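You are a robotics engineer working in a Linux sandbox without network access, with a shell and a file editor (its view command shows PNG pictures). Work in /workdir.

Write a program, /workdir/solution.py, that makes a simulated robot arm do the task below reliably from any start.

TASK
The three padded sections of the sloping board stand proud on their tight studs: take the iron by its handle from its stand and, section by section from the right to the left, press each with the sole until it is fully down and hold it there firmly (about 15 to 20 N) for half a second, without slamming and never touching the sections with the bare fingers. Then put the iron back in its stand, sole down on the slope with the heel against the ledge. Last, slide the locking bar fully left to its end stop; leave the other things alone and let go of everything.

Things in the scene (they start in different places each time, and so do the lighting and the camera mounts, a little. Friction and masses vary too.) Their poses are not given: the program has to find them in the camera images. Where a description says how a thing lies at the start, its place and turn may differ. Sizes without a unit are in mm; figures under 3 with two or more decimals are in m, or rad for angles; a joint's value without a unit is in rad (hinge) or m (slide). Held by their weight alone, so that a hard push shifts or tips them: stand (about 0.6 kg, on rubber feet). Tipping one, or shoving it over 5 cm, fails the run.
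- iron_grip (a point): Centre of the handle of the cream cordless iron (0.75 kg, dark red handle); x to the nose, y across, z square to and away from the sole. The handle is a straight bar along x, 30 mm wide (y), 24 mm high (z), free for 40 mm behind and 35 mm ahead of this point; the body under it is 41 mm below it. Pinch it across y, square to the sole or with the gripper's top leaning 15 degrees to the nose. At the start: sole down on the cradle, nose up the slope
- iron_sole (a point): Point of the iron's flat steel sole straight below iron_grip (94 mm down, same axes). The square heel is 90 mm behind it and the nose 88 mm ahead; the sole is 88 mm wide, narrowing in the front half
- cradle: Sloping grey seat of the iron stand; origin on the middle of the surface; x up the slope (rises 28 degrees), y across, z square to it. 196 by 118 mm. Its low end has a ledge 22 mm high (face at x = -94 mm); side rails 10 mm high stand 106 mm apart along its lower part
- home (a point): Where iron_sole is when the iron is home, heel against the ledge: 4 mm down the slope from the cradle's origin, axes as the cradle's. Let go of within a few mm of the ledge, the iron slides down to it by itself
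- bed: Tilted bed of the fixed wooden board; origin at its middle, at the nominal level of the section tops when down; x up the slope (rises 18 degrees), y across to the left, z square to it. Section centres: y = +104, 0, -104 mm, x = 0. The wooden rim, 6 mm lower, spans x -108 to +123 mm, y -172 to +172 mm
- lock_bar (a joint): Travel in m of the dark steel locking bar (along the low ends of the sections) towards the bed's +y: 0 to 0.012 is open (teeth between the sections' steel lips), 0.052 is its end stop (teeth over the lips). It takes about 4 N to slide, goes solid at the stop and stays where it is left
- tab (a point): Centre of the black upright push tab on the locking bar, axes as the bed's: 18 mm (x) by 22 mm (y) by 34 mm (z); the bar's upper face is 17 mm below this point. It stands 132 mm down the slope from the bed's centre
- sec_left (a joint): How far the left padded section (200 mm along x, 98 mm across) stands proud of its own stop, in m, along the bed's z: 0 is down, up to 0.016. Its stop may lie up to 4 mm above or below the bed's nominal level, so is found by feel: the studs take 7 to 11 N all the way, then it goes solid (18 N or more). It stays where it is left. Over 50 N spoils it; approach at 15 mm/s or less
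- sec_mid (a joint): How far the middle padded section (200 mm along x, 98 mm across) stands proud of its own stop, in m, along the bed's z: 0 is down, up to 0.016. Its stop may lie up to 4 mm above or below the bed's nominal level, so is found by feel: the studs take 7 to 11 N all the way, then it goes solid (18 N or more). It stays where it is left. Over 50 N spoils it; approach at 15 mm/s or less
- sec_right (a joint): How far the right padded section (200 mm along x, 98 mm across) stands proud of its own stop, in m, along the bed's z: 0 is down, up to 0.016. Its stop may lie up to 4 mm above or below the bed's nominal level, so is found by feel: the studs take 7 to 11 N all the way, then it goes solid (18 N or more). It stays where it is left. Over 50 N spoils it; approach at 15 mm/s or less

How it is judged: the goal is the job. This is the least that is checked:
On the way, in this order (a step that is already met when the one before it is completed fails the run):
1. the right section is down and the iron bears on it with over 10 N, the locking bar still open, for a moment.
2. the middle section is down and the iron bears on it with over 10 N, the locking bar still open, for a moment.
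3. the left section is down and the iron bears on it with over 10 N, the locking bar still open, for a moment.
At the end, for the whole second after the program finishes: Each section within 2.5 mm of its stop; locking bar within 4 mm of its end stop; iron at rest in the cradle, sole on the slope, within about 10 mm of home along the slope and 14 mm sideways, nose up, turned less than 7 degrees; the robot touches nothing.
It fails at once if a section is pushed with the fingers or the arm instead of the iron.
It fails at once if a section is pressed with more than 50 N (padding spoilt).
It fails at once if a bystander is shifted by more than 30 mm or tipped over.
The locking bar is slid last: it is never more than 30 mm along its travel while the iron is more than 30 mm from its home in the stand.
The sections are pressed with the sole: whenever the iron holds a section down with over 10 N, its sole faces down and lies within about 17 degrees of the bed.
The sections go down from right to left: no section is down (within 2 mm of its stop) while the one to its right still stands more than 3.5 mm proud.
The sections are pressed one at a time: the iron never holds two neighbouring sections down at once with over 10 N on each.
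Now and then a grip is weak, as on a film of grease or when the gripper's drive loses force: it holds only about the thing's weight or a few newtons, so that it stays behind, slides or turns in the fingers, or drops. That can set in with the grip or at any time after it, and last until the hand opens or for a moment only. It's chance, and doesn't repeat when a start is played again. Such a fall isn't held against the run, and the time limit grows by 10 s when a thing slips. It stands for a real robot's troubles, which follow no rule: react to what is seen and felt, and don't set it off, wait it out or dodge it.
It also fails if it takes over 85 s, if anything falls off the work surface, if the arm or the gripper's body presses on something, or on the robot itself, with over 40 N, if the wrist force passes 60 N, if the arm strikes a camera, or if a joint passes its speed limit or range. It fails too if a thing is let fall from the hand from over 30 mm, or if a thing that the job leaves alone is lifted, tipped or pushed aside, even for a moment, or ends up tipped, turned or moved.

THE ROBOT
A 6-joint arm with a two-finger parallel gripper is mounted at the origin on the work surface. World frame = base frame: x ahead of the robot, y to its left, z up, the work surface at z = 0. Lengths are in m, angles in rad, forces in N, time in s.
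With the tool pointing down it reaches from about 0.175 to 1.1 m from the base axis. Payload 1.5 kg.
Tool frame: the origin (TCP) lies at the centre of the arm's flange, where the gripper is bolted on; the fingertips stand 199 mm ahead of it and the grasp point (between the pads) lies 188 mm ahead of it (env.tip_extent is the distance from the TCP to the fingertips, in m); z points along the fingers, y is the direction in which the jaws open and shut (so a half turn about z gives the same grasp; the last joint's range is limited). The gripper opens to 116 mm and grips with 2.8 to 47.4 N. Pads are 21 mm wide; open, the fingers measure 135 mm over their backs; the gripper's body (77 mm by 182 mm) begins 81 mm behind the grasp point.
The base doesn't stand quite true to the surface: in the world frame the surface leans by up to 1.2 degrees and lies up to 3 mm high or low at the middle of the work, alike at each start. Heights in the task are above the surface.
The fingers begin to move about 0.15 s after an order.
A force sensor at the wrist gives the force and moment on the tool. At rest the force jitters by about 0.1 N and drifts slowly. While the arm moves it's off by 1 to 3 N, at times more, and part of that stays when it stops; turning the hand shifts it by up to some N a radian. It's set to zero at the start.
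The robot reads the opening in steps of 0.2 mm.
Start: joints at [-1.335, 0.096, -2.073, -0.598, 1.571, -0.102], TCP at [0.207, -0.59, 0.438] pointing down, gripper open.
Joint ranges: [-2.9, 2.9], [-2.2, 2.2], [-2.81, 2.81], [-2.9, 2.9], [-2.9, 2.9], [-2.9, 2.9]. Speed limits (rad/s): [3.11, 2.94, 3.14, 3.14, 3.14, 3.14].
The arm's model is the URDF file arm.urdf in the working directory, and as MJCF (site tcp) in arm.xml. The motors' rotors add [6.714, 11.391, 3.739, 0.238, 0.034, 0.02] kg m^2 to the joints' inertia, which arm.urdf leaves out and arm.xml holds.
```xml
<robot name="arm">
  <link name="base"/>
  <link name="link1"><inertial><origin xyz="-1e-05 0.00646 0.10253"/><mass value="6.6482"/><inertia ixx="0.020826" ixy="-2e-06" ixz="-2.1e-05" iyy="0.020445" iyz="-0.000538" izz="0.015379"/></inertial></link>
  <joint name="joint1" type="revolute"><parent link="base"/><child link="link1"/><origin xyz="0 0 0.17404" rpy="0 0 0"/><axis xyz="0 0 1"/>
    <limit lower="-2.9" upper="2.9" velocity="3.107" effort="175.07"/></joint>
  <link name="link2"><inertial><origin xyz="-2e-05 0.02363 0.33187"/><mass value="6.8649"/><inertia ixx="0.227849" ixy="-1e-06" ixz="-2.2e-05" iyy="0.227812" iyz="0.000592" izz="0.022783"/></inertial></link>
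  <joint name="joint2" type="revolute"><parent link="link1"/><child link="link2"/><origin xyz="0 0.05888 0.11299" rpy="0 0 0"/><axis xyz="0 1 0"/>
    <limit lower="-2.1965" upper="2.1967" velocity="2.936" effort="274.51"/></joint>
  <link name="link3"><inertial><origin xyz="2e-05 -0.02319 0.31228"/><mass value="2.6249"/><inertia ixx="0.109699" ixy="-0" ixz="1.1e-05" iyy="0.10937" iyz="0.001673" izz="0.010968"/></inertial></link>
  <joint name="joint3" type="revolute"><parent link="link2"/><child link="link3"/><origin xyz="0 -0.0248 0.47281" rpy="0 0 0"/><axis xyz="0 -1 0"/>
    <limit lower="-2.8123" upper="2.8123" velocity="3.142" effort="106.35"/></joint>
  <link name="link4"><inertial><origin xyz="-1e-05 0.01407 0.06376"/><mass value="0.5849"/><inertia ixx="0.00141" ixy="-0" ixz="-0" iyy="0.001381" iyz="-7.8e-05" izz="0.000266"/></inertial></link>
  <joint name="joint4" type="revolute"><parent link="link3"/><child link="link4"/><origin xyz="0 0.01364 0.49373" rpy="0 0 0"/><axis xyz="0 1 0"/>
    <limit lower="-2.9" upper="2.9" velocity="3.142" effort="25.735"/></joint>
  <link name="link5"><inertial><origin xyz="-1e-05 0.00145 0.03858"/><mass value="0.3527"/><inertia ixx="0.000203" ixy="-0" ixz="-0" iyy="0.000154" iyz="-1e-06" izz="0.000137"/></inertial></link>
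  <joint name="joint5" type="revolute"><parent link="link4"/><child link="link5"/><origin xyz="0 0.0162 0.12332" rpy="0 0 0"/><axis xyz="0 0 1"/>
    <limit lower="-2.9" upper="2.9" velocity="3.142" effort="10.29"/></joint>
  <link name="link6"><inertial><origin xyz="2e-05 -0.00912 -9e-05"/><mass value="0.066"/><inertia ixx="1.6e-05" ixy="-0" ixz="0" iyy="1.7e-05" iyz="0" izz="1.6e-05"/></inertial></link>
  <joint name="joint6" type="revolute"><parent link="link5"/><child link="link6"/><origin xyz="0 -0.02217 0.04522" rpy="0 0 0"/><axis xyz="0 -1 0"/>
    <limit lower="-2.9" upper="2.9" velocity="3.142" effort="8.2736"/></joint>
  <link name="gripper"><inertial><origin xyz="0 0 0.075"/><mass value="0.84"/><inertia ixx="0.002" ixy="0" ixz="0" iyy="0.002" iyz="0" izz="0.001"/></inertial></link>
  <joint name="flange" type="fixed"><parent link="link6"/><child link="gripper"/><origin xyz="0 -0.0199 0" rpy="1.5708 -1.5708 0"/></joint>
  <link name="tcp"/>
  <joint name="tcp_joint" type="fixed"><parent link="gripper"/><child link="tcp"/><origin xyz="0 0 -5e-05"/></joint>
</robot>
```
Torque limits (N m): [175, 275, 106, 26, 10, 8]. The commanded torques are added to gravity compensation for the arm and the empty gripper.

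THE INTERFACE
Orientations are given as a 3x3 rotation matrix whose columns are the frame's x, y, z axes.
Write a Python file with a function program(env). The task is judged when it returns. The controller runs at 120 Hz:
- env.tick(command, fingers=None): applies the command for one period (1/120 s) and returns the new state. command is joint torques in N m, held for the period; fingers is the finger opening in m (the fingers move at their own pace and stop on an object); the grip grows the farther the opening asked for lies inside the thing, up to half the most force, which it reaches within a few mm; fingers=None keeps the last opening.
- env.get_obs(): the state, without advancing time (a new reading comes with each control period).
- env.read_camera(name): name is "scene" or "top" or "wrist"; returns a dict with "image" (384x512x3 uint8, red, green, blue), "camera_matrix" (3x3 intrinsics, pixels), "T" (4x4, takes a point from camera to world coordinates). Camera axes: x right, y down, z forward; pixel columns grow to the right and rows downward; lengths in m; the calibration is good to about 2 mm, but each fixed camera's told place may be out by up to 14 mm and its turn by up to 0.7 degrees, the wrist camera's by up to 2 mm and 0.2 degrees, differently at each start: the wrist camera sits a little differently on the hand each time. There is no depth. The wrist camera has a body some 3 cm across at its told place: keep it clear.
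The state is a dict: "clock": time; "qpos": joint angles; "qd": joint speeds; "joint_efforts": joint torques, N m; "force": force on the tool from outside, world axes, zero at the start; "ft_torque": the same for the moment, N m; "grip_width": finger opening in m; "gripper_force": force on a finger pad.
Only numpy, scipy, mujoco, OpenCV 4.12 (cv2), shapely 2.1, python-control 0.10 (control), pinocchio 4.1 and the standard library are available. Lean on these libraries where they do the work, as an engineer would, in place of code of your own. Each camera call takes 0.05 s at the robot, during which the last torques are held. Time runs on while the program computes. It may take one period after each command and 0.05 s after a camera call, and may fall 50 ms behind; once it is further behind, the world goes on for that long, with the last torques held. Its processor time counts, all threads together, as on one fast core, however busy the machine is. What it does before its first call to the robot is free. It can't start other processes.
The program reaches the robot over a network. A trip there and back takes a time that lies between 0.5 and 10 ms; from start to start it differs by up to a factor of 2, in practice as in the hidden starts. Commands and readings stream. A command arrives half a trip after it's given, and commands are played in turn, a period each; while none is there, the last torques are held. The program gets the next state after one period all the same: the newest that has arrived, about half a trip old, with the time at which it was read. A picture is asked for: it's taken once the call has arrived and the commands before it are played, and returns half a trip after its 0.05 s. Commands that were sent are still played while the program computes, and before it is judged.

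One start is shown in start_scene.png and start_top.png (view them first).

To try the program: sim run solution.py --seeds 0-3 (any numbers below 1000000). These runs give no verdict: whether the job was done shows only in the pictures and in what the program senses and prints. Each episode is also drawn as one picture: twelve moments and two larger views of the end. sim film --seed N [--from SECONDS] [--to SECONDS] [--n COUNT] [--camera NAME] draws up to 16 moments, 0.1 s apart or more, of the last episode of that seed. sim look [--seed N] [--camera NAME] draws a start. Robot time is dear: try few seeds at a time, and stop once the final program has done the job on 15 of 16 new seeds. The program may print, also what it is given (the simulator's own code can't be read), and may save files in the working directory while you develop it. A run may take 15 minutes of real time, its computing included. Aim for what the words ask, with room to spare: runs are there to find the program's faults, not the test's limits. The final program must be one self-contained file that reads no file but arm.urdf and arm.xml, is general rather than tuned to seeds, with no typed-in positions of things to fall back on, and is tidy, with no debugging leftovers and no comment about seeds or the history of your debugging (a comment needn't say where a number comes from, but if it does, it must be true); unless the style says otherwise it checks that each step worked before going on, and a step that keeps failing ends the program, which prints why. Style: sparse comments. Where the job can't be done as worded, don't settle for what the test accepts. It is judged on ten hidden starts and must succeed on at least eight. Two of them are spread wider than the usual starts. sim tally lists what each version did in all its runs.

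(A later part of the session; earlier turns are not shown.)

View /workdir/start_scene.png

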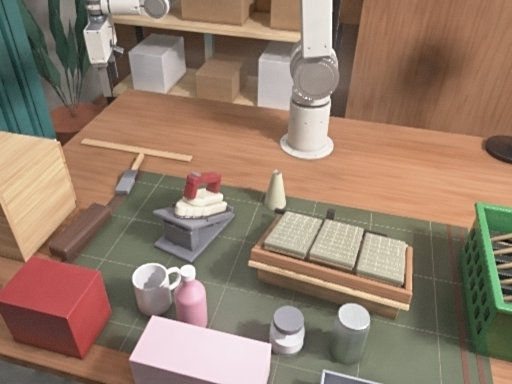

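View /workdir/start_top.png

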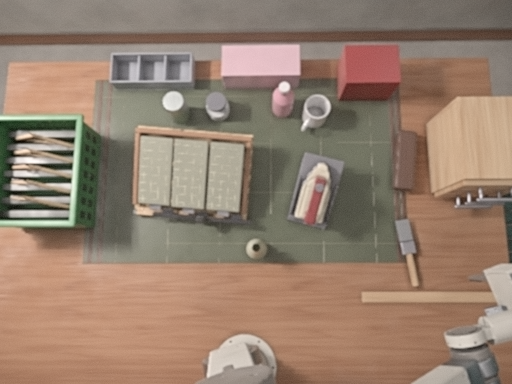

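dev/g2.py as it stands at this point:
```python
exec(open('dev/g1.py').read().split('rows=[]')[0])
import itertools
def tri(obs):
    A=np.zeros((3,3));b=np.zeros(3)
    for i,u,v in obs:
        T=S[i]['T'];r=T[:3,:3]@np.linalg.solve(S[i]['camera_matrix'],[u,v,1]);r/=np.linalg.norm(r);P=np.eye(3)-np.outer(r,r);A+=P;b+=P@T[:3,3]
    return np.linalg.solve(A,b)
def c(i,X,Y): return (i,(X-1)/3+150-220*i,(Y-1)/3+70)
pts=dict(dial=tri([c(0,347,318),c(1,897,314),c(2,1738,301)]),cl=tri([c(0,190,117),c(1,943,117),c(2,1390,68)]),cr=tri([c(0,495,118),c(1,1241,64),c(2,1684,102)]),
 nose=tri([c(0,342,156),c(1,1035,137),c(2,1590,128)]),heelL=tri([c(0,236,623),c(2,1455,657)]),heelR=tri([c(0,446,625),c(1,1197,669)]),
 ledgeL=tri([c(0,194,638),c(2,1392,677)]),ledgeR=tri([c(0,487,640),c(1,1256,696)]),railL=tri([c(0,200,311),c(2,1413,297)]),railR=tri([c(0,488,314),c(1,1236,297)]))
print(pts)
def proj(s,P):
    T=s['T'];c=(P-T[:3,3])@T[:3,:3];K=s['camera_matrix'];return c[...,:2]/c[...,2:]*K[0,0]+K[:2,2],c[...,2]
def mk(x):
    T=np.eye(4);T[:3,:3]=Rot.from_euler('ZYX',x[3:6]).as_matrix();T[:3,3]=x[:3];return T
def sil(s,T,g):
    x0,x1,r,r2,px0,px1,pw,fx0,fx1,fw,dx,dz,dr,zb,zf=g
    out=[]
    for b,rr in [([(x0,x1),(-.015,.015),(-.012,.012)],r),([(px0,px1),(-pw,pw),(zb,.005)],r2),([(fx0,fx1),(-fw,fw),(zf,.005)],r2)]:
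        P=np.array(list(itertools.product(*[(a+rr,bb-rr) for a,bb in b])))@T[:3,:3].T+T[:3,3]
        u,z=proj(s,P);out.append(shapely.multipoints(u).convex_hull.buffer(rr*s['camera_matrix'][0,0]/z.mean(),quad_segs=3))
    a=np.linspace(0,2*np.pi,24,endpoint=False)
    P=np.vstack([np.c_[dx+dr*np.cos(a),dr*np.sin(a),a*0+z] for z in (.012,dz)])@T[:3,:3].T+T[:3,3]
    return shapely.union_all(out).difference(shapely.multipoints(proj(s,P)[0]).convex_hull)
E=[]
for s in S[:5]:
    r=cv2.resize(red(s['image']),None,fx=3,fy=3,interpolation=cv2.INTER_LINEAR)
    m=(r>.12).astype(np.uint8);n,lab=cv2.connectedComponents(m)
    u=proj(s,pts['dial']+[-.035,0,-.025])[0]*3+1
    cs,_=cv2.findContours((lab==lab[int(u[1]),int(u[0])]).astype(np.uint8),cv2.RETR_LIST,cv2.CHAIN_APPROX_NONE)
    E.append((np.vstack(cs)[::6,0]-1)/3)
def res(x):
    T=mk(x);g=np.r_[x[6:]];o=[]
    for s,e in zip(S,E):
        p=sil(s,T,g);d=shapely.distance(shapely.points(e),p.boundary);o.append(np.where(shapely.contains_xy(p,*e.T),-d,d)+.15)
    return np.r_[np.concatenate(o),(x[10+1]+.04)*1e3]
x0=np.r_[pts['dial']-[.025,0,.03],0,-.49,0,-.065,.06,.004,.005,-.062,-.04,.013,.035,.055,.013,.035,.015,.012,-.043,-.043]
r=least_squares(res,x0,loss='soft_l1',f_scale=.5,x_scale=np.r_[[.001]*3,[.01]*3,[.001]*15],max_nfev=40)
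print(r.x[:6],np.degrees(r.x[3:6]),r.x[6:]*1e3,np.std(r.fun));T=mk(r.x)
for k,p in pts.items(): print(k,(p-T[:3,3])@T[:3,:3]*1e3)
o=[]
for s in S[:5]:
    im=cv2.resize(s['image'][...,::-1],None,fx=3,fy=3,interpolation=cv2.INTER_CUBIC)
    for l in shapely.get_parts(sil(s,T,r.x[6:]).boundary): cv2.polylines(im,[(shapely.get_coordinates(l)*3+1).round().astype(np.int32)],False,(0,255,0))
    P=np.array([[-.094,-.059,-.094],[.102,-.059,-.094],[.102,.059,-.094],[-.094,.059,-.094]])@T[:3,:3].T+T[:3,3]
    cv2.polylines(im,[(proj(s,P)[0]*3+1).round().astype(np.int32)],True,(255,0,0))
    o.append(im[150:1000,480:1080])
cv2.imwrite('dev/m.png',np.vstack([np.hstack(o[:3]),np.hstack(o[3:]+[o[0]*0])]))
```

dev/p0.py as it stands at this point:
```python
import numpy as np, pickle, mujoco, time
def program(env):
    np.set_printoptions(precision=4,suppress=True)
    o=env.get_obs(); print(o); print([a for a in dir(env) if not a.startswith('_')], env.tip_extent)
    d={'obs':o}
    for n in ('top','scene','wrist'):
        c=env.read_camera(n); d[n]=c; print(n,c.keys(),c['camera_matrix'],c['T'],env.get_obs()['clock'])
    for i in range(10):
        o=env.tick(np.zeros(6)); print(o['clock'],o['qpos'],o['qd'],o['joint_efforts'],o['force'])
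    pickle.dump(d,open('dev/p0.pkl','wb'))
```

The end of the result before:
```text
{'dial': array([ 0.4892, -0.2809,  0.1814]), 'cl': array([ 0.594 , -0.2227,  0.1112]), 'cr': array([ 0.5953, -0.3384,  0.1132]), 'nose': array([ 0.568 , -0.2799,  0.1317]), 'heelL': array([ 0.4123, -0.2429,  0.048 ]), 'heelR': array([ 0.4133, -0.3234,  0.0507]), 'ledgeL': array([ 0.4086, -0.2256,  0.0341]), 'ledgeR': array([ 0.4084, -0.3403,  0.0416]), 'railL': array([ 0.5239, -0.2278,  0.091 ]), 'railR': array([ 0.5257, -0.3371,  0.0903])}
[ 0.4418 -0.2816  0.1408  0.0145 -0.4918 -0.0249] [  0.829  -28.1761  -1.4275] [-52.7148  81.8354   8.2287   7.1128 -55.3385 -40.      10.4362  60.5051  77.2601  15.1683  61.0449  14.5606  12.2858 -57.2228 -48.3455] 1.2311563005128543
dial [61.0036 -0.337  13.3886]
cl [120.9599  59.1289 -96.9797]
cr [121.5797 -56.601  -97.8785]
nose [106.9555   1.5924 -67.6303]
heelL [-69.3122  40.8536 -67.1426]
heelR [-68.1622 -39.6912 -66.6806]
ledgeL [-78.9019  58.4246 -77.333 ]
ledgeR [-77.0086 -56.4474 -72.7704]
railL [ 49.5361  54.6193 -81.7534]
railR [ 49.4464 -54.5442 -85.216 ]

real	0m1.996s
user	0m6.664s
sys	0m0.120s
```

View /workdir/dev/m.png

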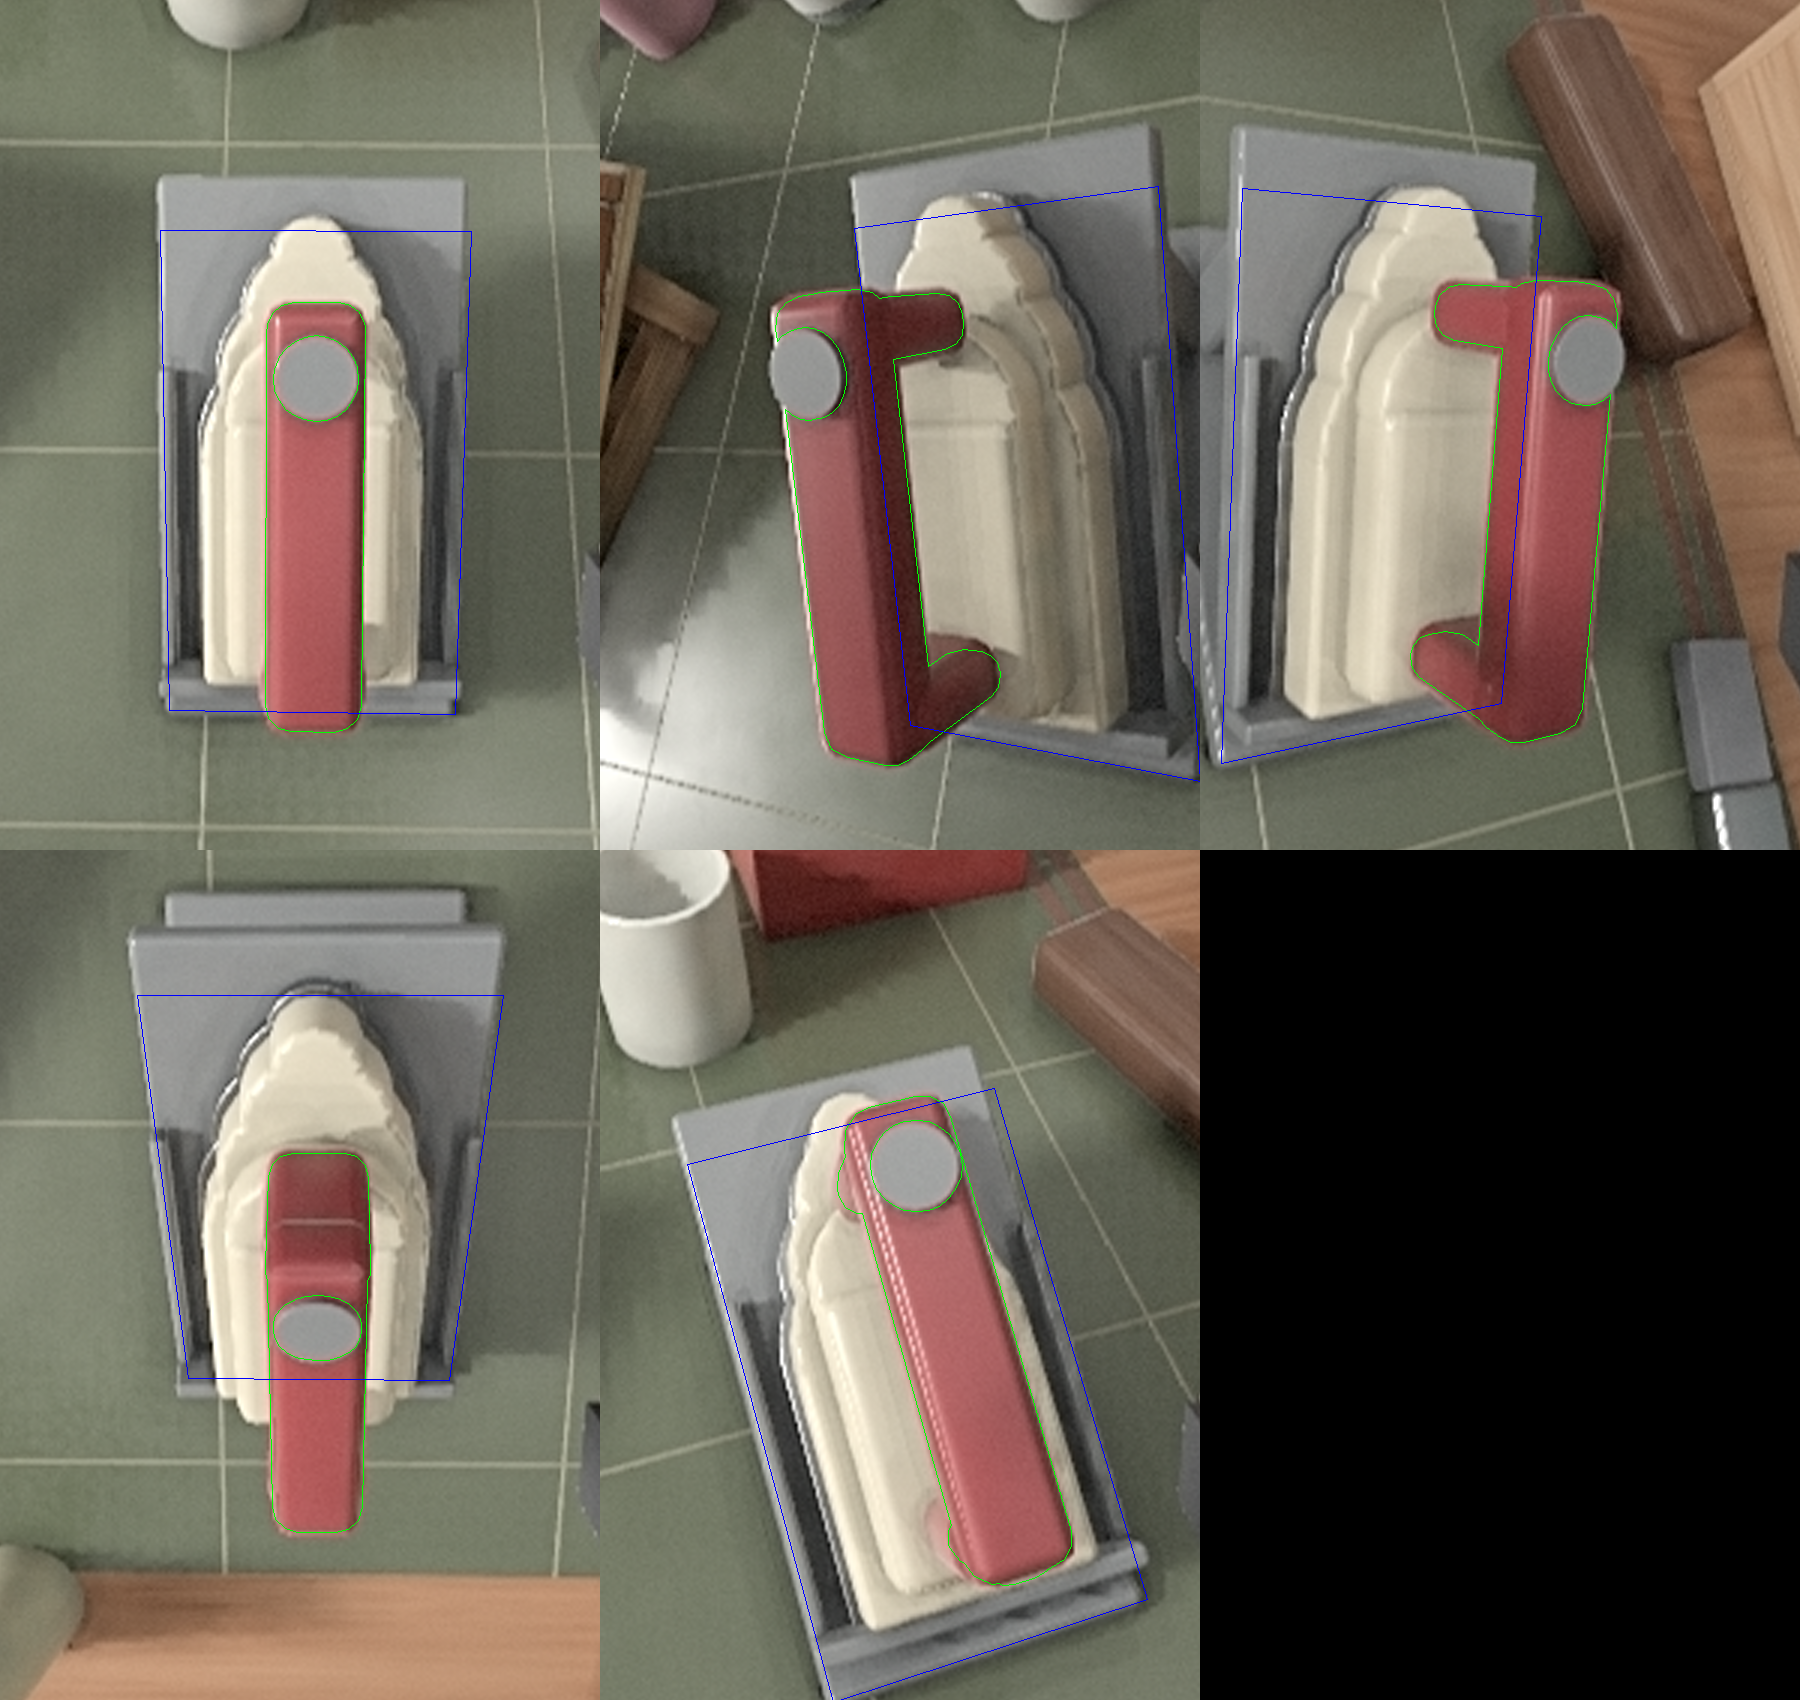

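```bash
cd /workdir; export OMP_NUM_THREADS=1 OPENBLAS_NUM_THREADS=1; sed -i 's/(x\[10+1\]+.04)/(x[6+10]-.0415)/; s/-.065,.06,.004,.005,-.062,-.04,.013,.035,.055,.013,.035,.015,.012,-.043,-.043/-.072,.062,.005,.005,-.072,-.052,.013,.041,.059,.013,.0415,.015,.0125,-.045,-.047/; s/\[.025,0,.03\]/[.03,0,.032]/; s/r>.12/r>.15/' dev/g2.py; python dev/g2.py | tail -12; cp dev/m.png dev/m2.png
cat > dev/g3.py <<'E'
exec(open('dev/g2.py').read().split('def c(')[0])
def c(i,X,Y):
    X%=768;Y%=576;return (i,(X-.25)/1.5,(Y-.25)/1.5)
# middle section grid corners, tab
a=tri([c(5,1095,1351),c(6,329,214),c(7,1100,194)]);b=tri([c(5,1186,1351),c(6,422,217),c(7,1180,186)])
d=tri([c(5,1095,1571),c(8,296,825),c(9,1077,829)]);e=tri([c(5,1186,1571),c(8,421,825),c(9,1181,830)])
tab=tri([c(5,1200,1639),c(6,425,437),c(7,1192,506),c(8,442,911),c(9,1212,908)])
x=(a+b-d-e)/2;y=(a+d-b-e)/2;print(np.linalg.norm(x),np.linalg.norm(y));x/=np.linalg.norm(x);y-=x*(x@y);y/=np.linalg.norm(y)
R=np.c_[x,y,np.cross(x,y)];p=(a+b+d+e)/4;print(p,Rot.from_matrix(R).as_euler('ZYX',degrees=True),(tab-p)@R)
o=[]
for i in (5,6,7,8):
    s=S[i];T=s['T'];K=s['camera_matrix']
    A=np.c_[-R[:,1]*.0004,-R[:,0]*.0004,p+R[:,1]*.2+R[:,0]*.15-T[:3,3]]
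    im=cv2.warpPerspective(s['image'][...,::-1],K@T[:3,:3].T@A,(1000,800),flags=cv2.WARP_INVERSE_MAP|cv2.INTER_CUBIC);o.append(im)
    g=cv2.cvtColor(im,6).astype(float)
    from scipy.signal import find_peaks
    print('y',(.2-find_peaks(g[200:550].mean(0),prominence=8)[0]*.0004)*1e3);print('x',(.15-find_peaks(g[:,420:580].mean(1),prominence=8)[0]*.0004)*1e3)
cv2.imwrite('dev/m.png',np.vstack([np.hstack(o[:2]),np.hstack(o[2:])]))
E
python dev/g3.py
```

View /workdir/dev/m.png

```text
{'dial': array([ 0.4892, -0.2809,  0.1814]), 'cl': array([ 0.594 , -0.2227,  0.1112]), 'cr': array([ 0.5953, -0.3384,  0.1132]), 'nose': array([ 0.568 , -0.2799,  0.1317]), 'heelL': array([ 0.4123, -0.2429,  0.048 ]), 'heelR': array([ 0.4133, -0.3234,  0.0507]), 'ledgeL': array([ 0.4086, -0.2256,  0.0341]), 'ledgeR': array([ 0.4084, -0.3403,  0.0416]), 'railL': array([ 0.5239, -0.2278,  0.091 ]), 'railR': array([ 0.5257, -0.3371,  0.0903])}
[ 0.459  -0.2816  0.15    0.0127 -0.4821 -0.0247] [  0.7286 -27.6208  -1.4172] [-72.8759  63.3092  13.2033  -1.0606 -70.7933 -62.3526   9.7513  41.452   57.7992   7.9982  41.5463  15.109   12.7258 -53.8938 -52.9097] 1.578410312460754
dial [41.3219 -0.0842 13.8668]
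cl [102.2708  59.5312 -95.8753]
cr [103.0512 -56.1971 -96.8414]
nose [ 88.0572   1.9575 -66.7   ]
heelL [-88.2583  40.9883 -67.9021]
heelR [-87.0072 -39.5553 -67.48  ]
ledgeL [-97.7715  58.5533 -78.1742]
ledgeR [-95.772  -56.319  -73.6662]
railL [ 30.7083  54.9185 -81.3474]
railR [ 30.7955 -54.2427 -84.8798]
0.16953309165742078 0.06805441405424967
[0.5432 0.1276 0.0971] [-15.1226 -17.4494   2.4855] [-0.1313 -0.044   0.0155]
y [ 165.2  159.6  146.   134.8  120.   113.6   92.4   71.2   53.6   46.4   34.    12.4  -10.   -31.6  -56.8  -70.4  -92.8 -114.8 -138.  -150.4 -164. ]
x [ 138.   116.4  109.6   84.8   60.8   36.4   12.4  -11.6  -35.6  -59.2  -83.2 -110.8 -122.8]
y [ 158.   146.   134.   113.2   92.    70.8   53.6   47.2   34.    12.4  -10.   -32.   -57.2  -70.4  -93.2 -116.  -138.8 -165.2]
x [ 143.6  126.8  120.4  110.    84.    60.    36.    12.   -12.   -36.   -60.   -84.4 -110.4]
y [ 162.4  143.2  128.8  108.8   88.4   84.    55.6   43.2   30.     8.8   -9.2  -30.8  -52.   -57.2  -69.2  -90.8 -112.8 -134.8 -147.2 -166.8 -176. ]
x [ 114.8  110.    84.4   60.4   36.4   12.   -59.6  -83.2 -102.  -106.8 -119.6]
y [ 160.4  155.6  144.8  132.8  112.    90.8   70.    55.2   52.4   46.4   34.    12.   -10.   -32.   -57.2  -70.4  -92.8 -115.6 -138.8 -150.8 -162.8]
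x [  36.8   12.4  -11.6  -35.6  -59.6  -83.6 -106.4 -118.  -127.6 -137.6]
```

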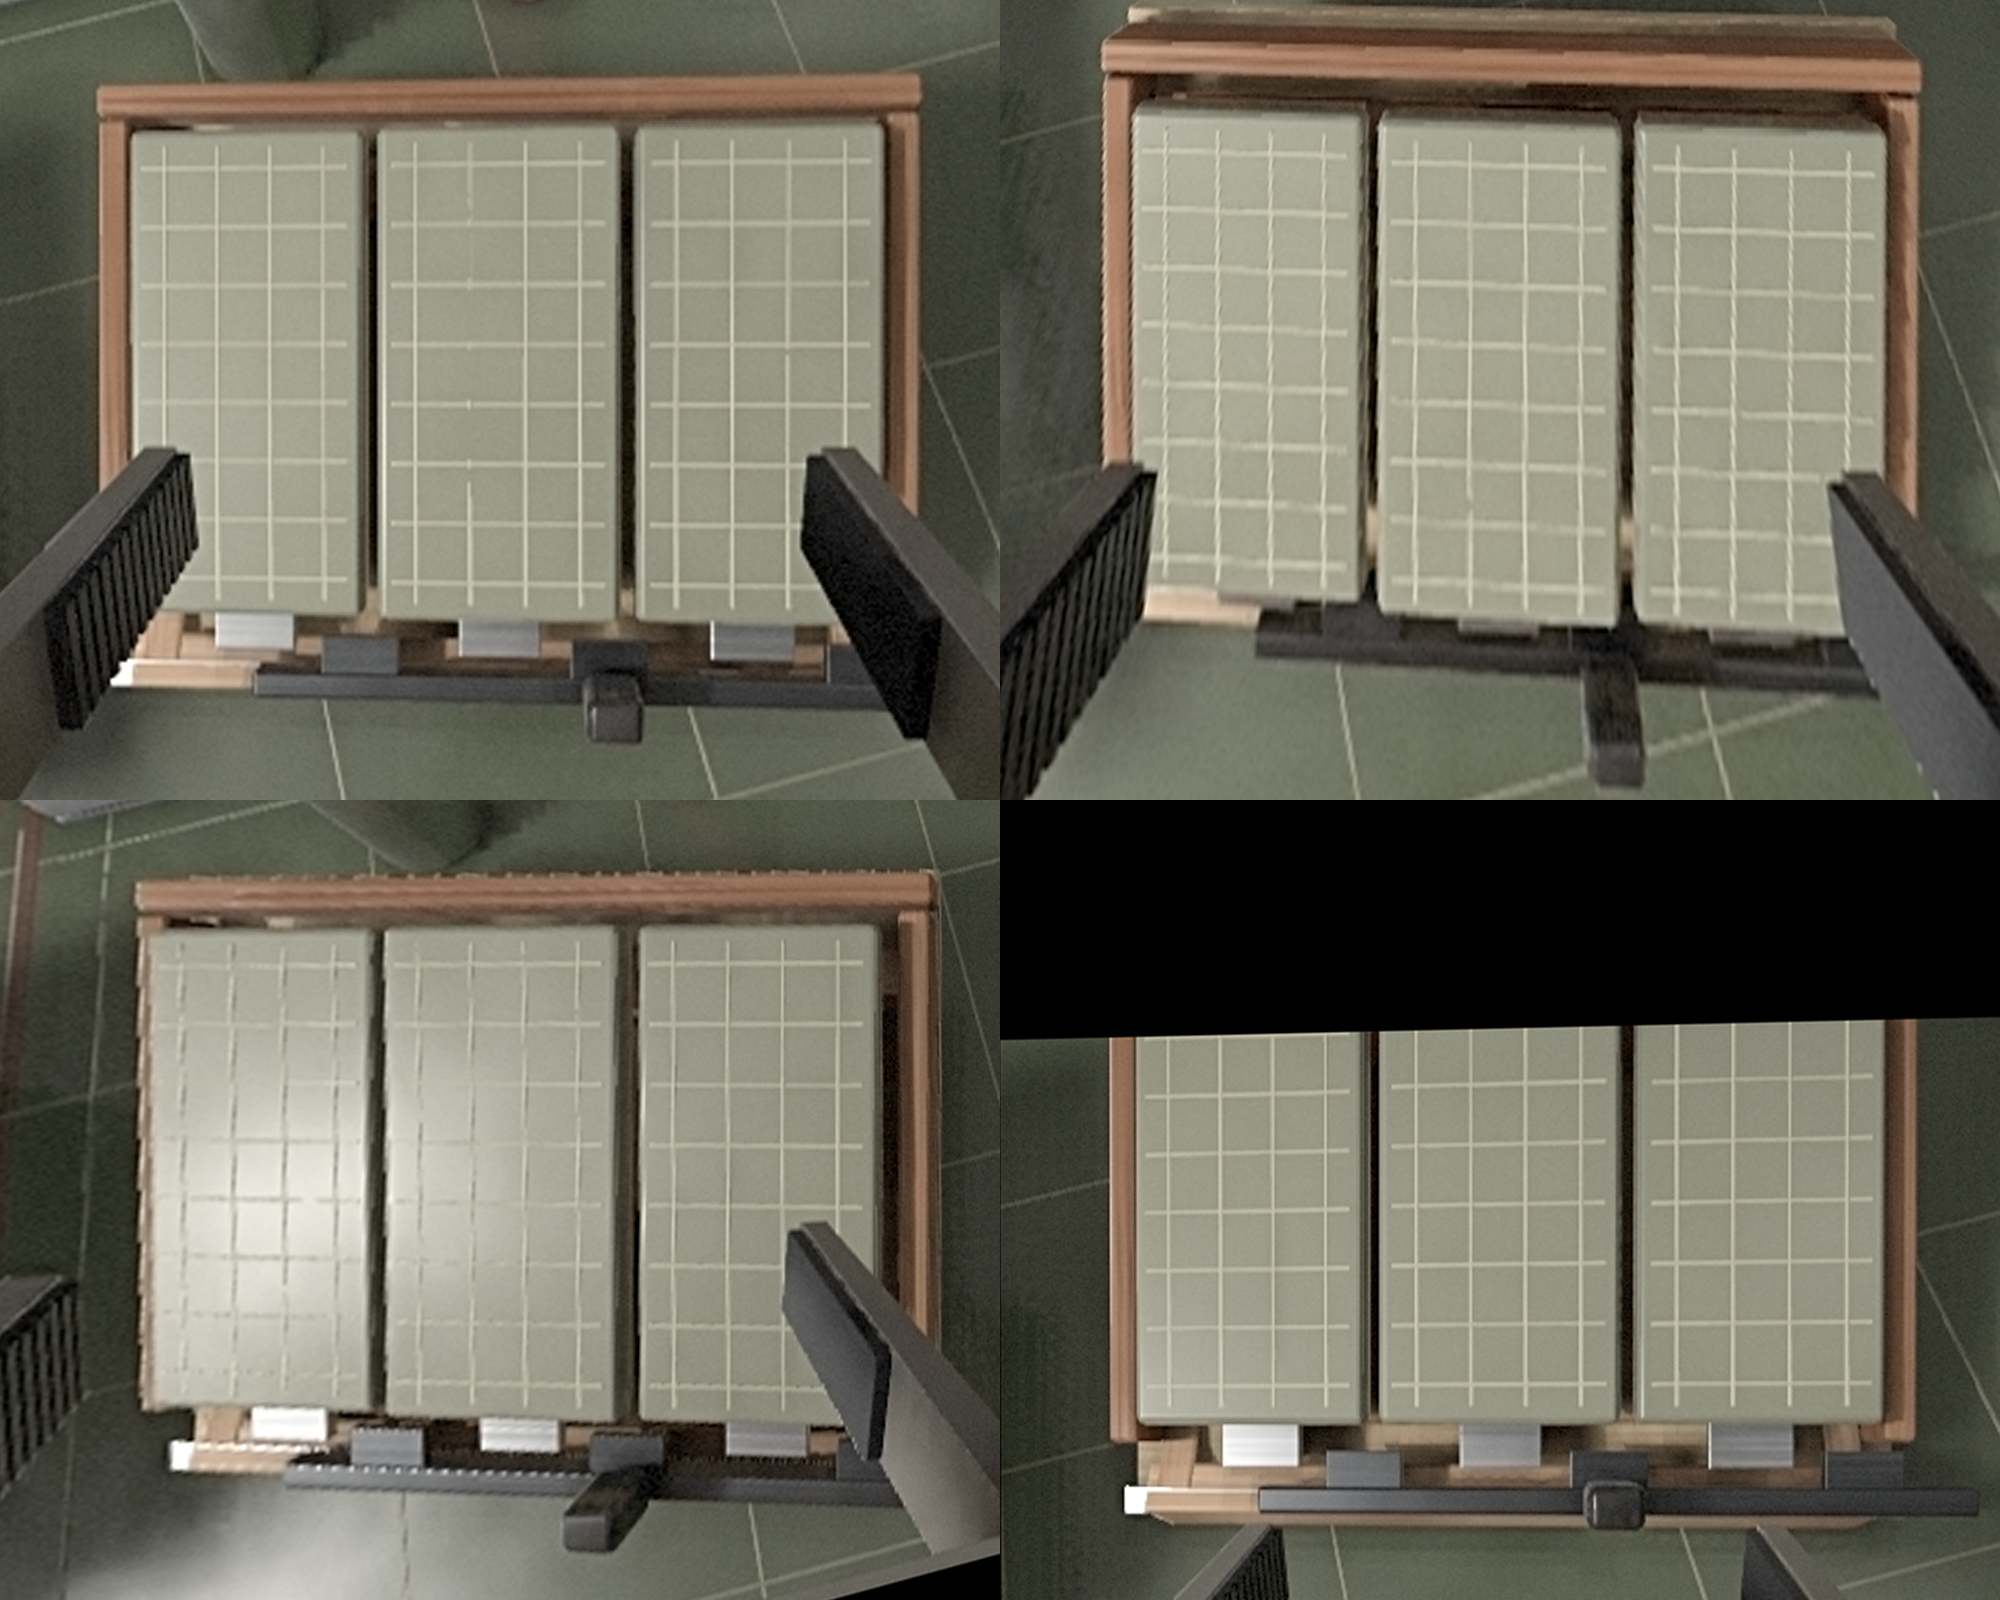

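View /workdir/dev/m2.png

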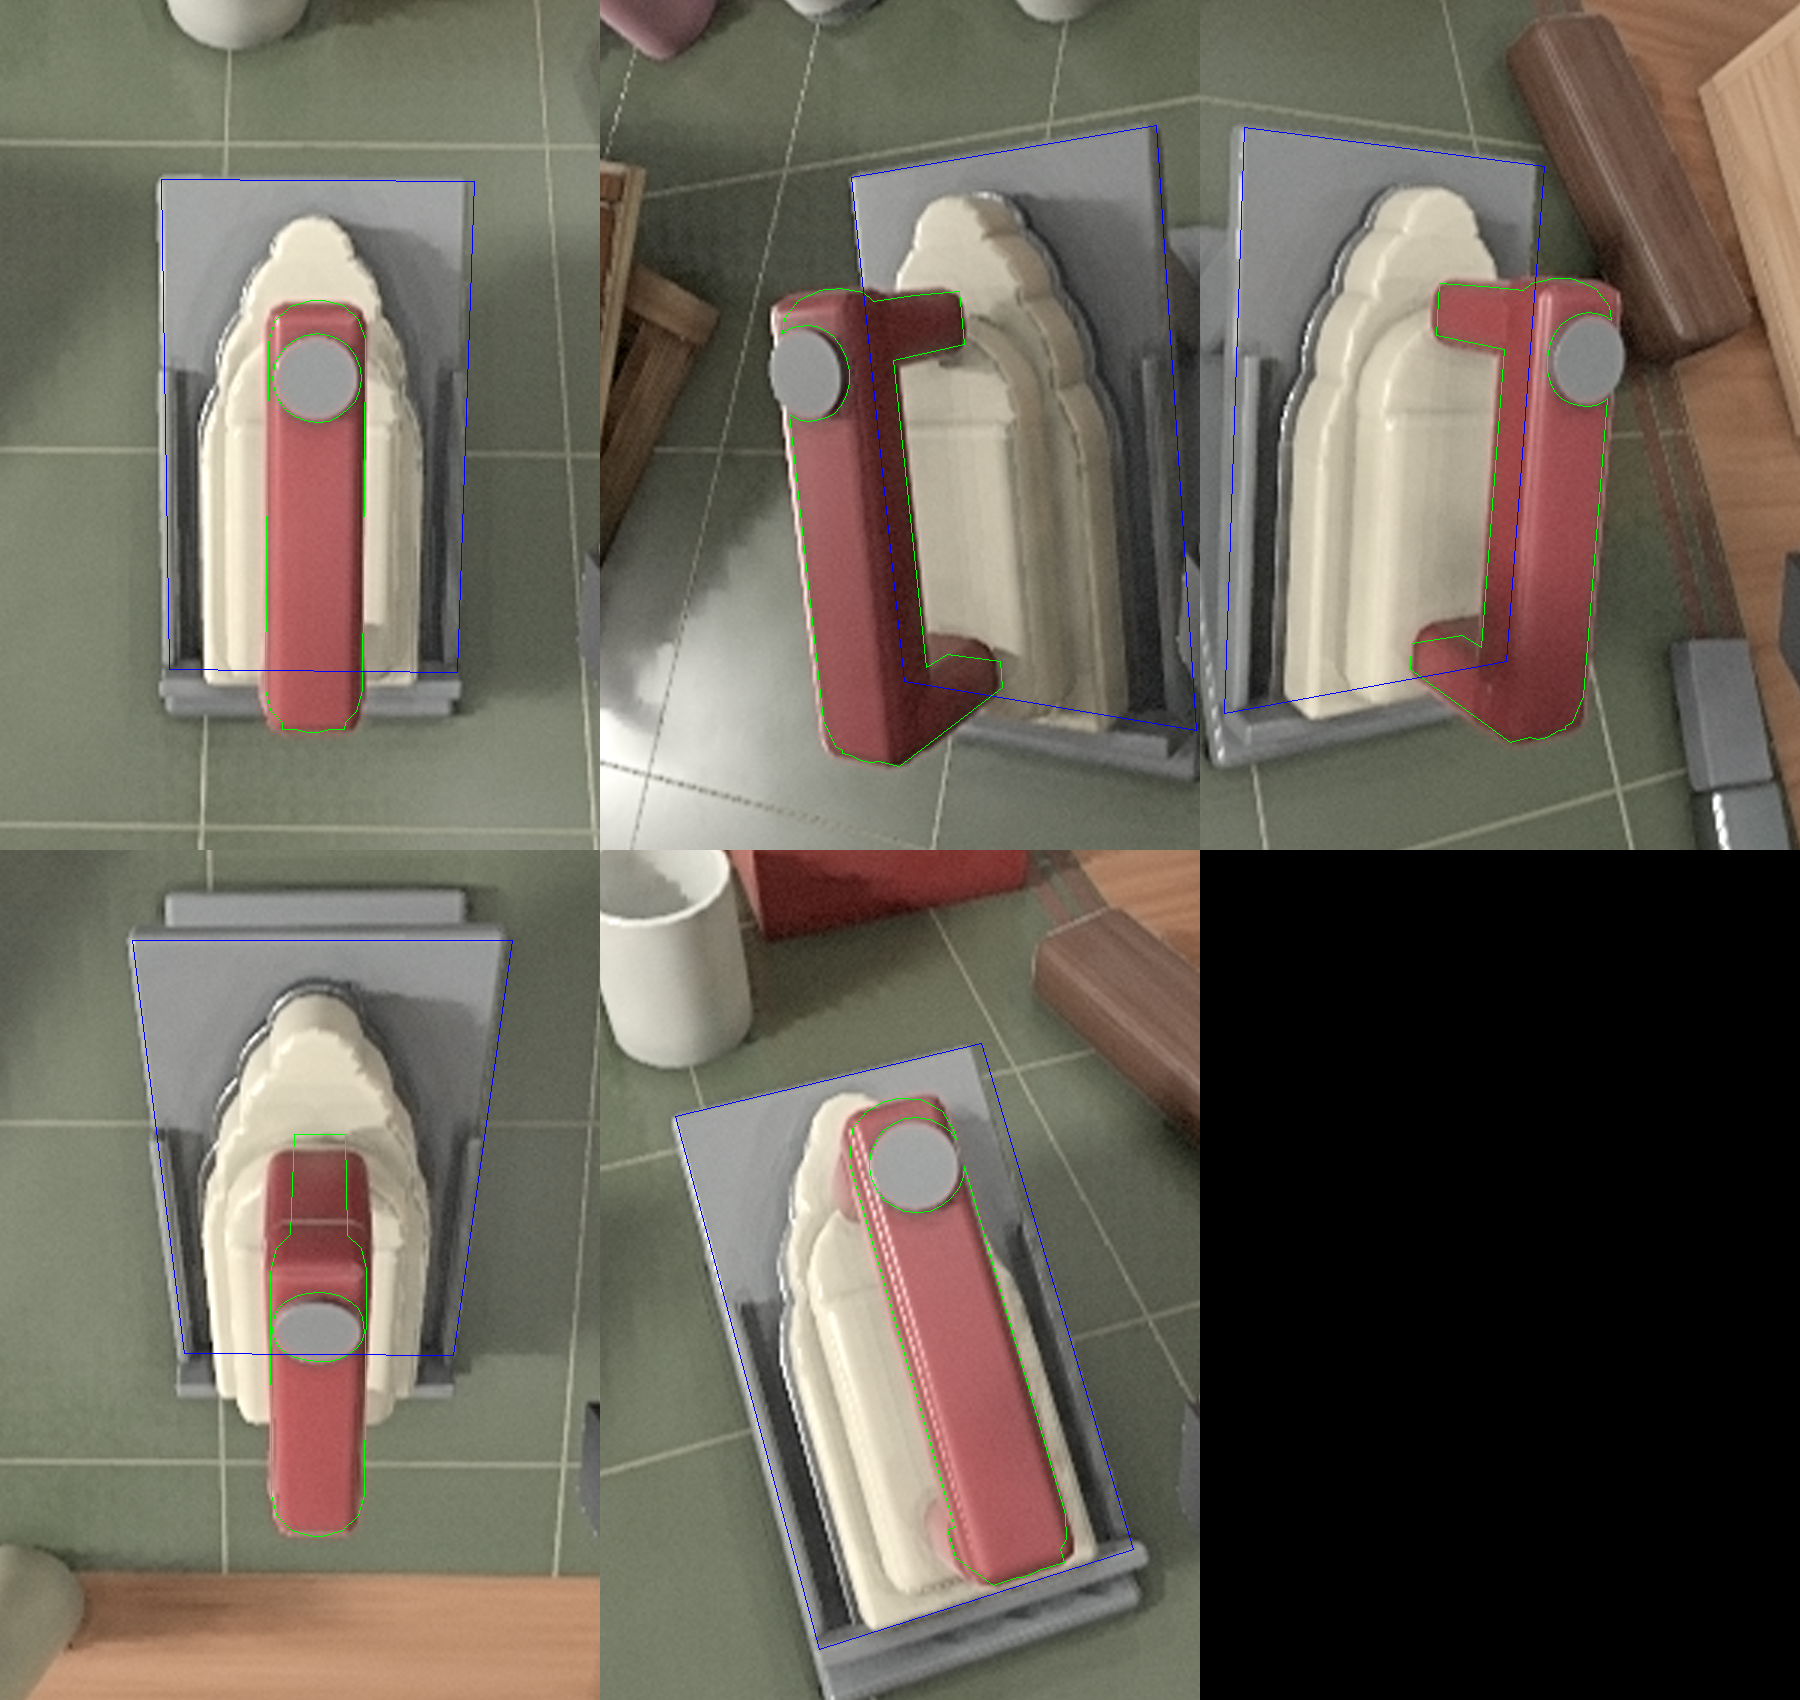

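```bash
cd /workdir; export OMP_NUM_THREADS=1; mkdir -p dev/top; time (for s in $(seq 100 147); do f=$(sim look --seed $s --camera top | cut -d' ' -f2); mv $f dev/top/$s.png; done); python - <<'E'
exec(open('dev/g2.py').read().split('def c(')[0])
I=[cv2.imread(f'dev/top/{i}.png')[70:310,90:420] for i in range(100,148)]
cv2.imwrite('dev/m.png',np.vstack([np.hstack(I[i*6:i*6+6]) for i in range(8)]))
d=pickle.load(open('dev/p0.pkl','rb'));S+=[d['top'],d['scene']];print(len(S))
print('cone tip',tri([(3,(982-768)/1.5,(1104-576)/1.5),(10,110+707/4,100+712/4),(11,130+440/4,140-2)]))
print('bottle',tri([(11,130+527/4,140+(1368-800)/4),(2,0,0)][:1]+[(1,(955-768)/1.5,-5),(10,219,91)]))
print('mug',tri([(4,268/1.5,(1245-1152)/1.5),(10,110+820/4,100+45/4)]))
E
```

View /workdir/dev/m.png

```text
12
cone tip [ 0.2895 -0.135   0.1325]
bottle [0.8065 0.038  0.1618]
mug [ 0.7857 -0.2455  0.0733]

real	1m15.833s
user	0m1.406s
sys	0m0.371s
```

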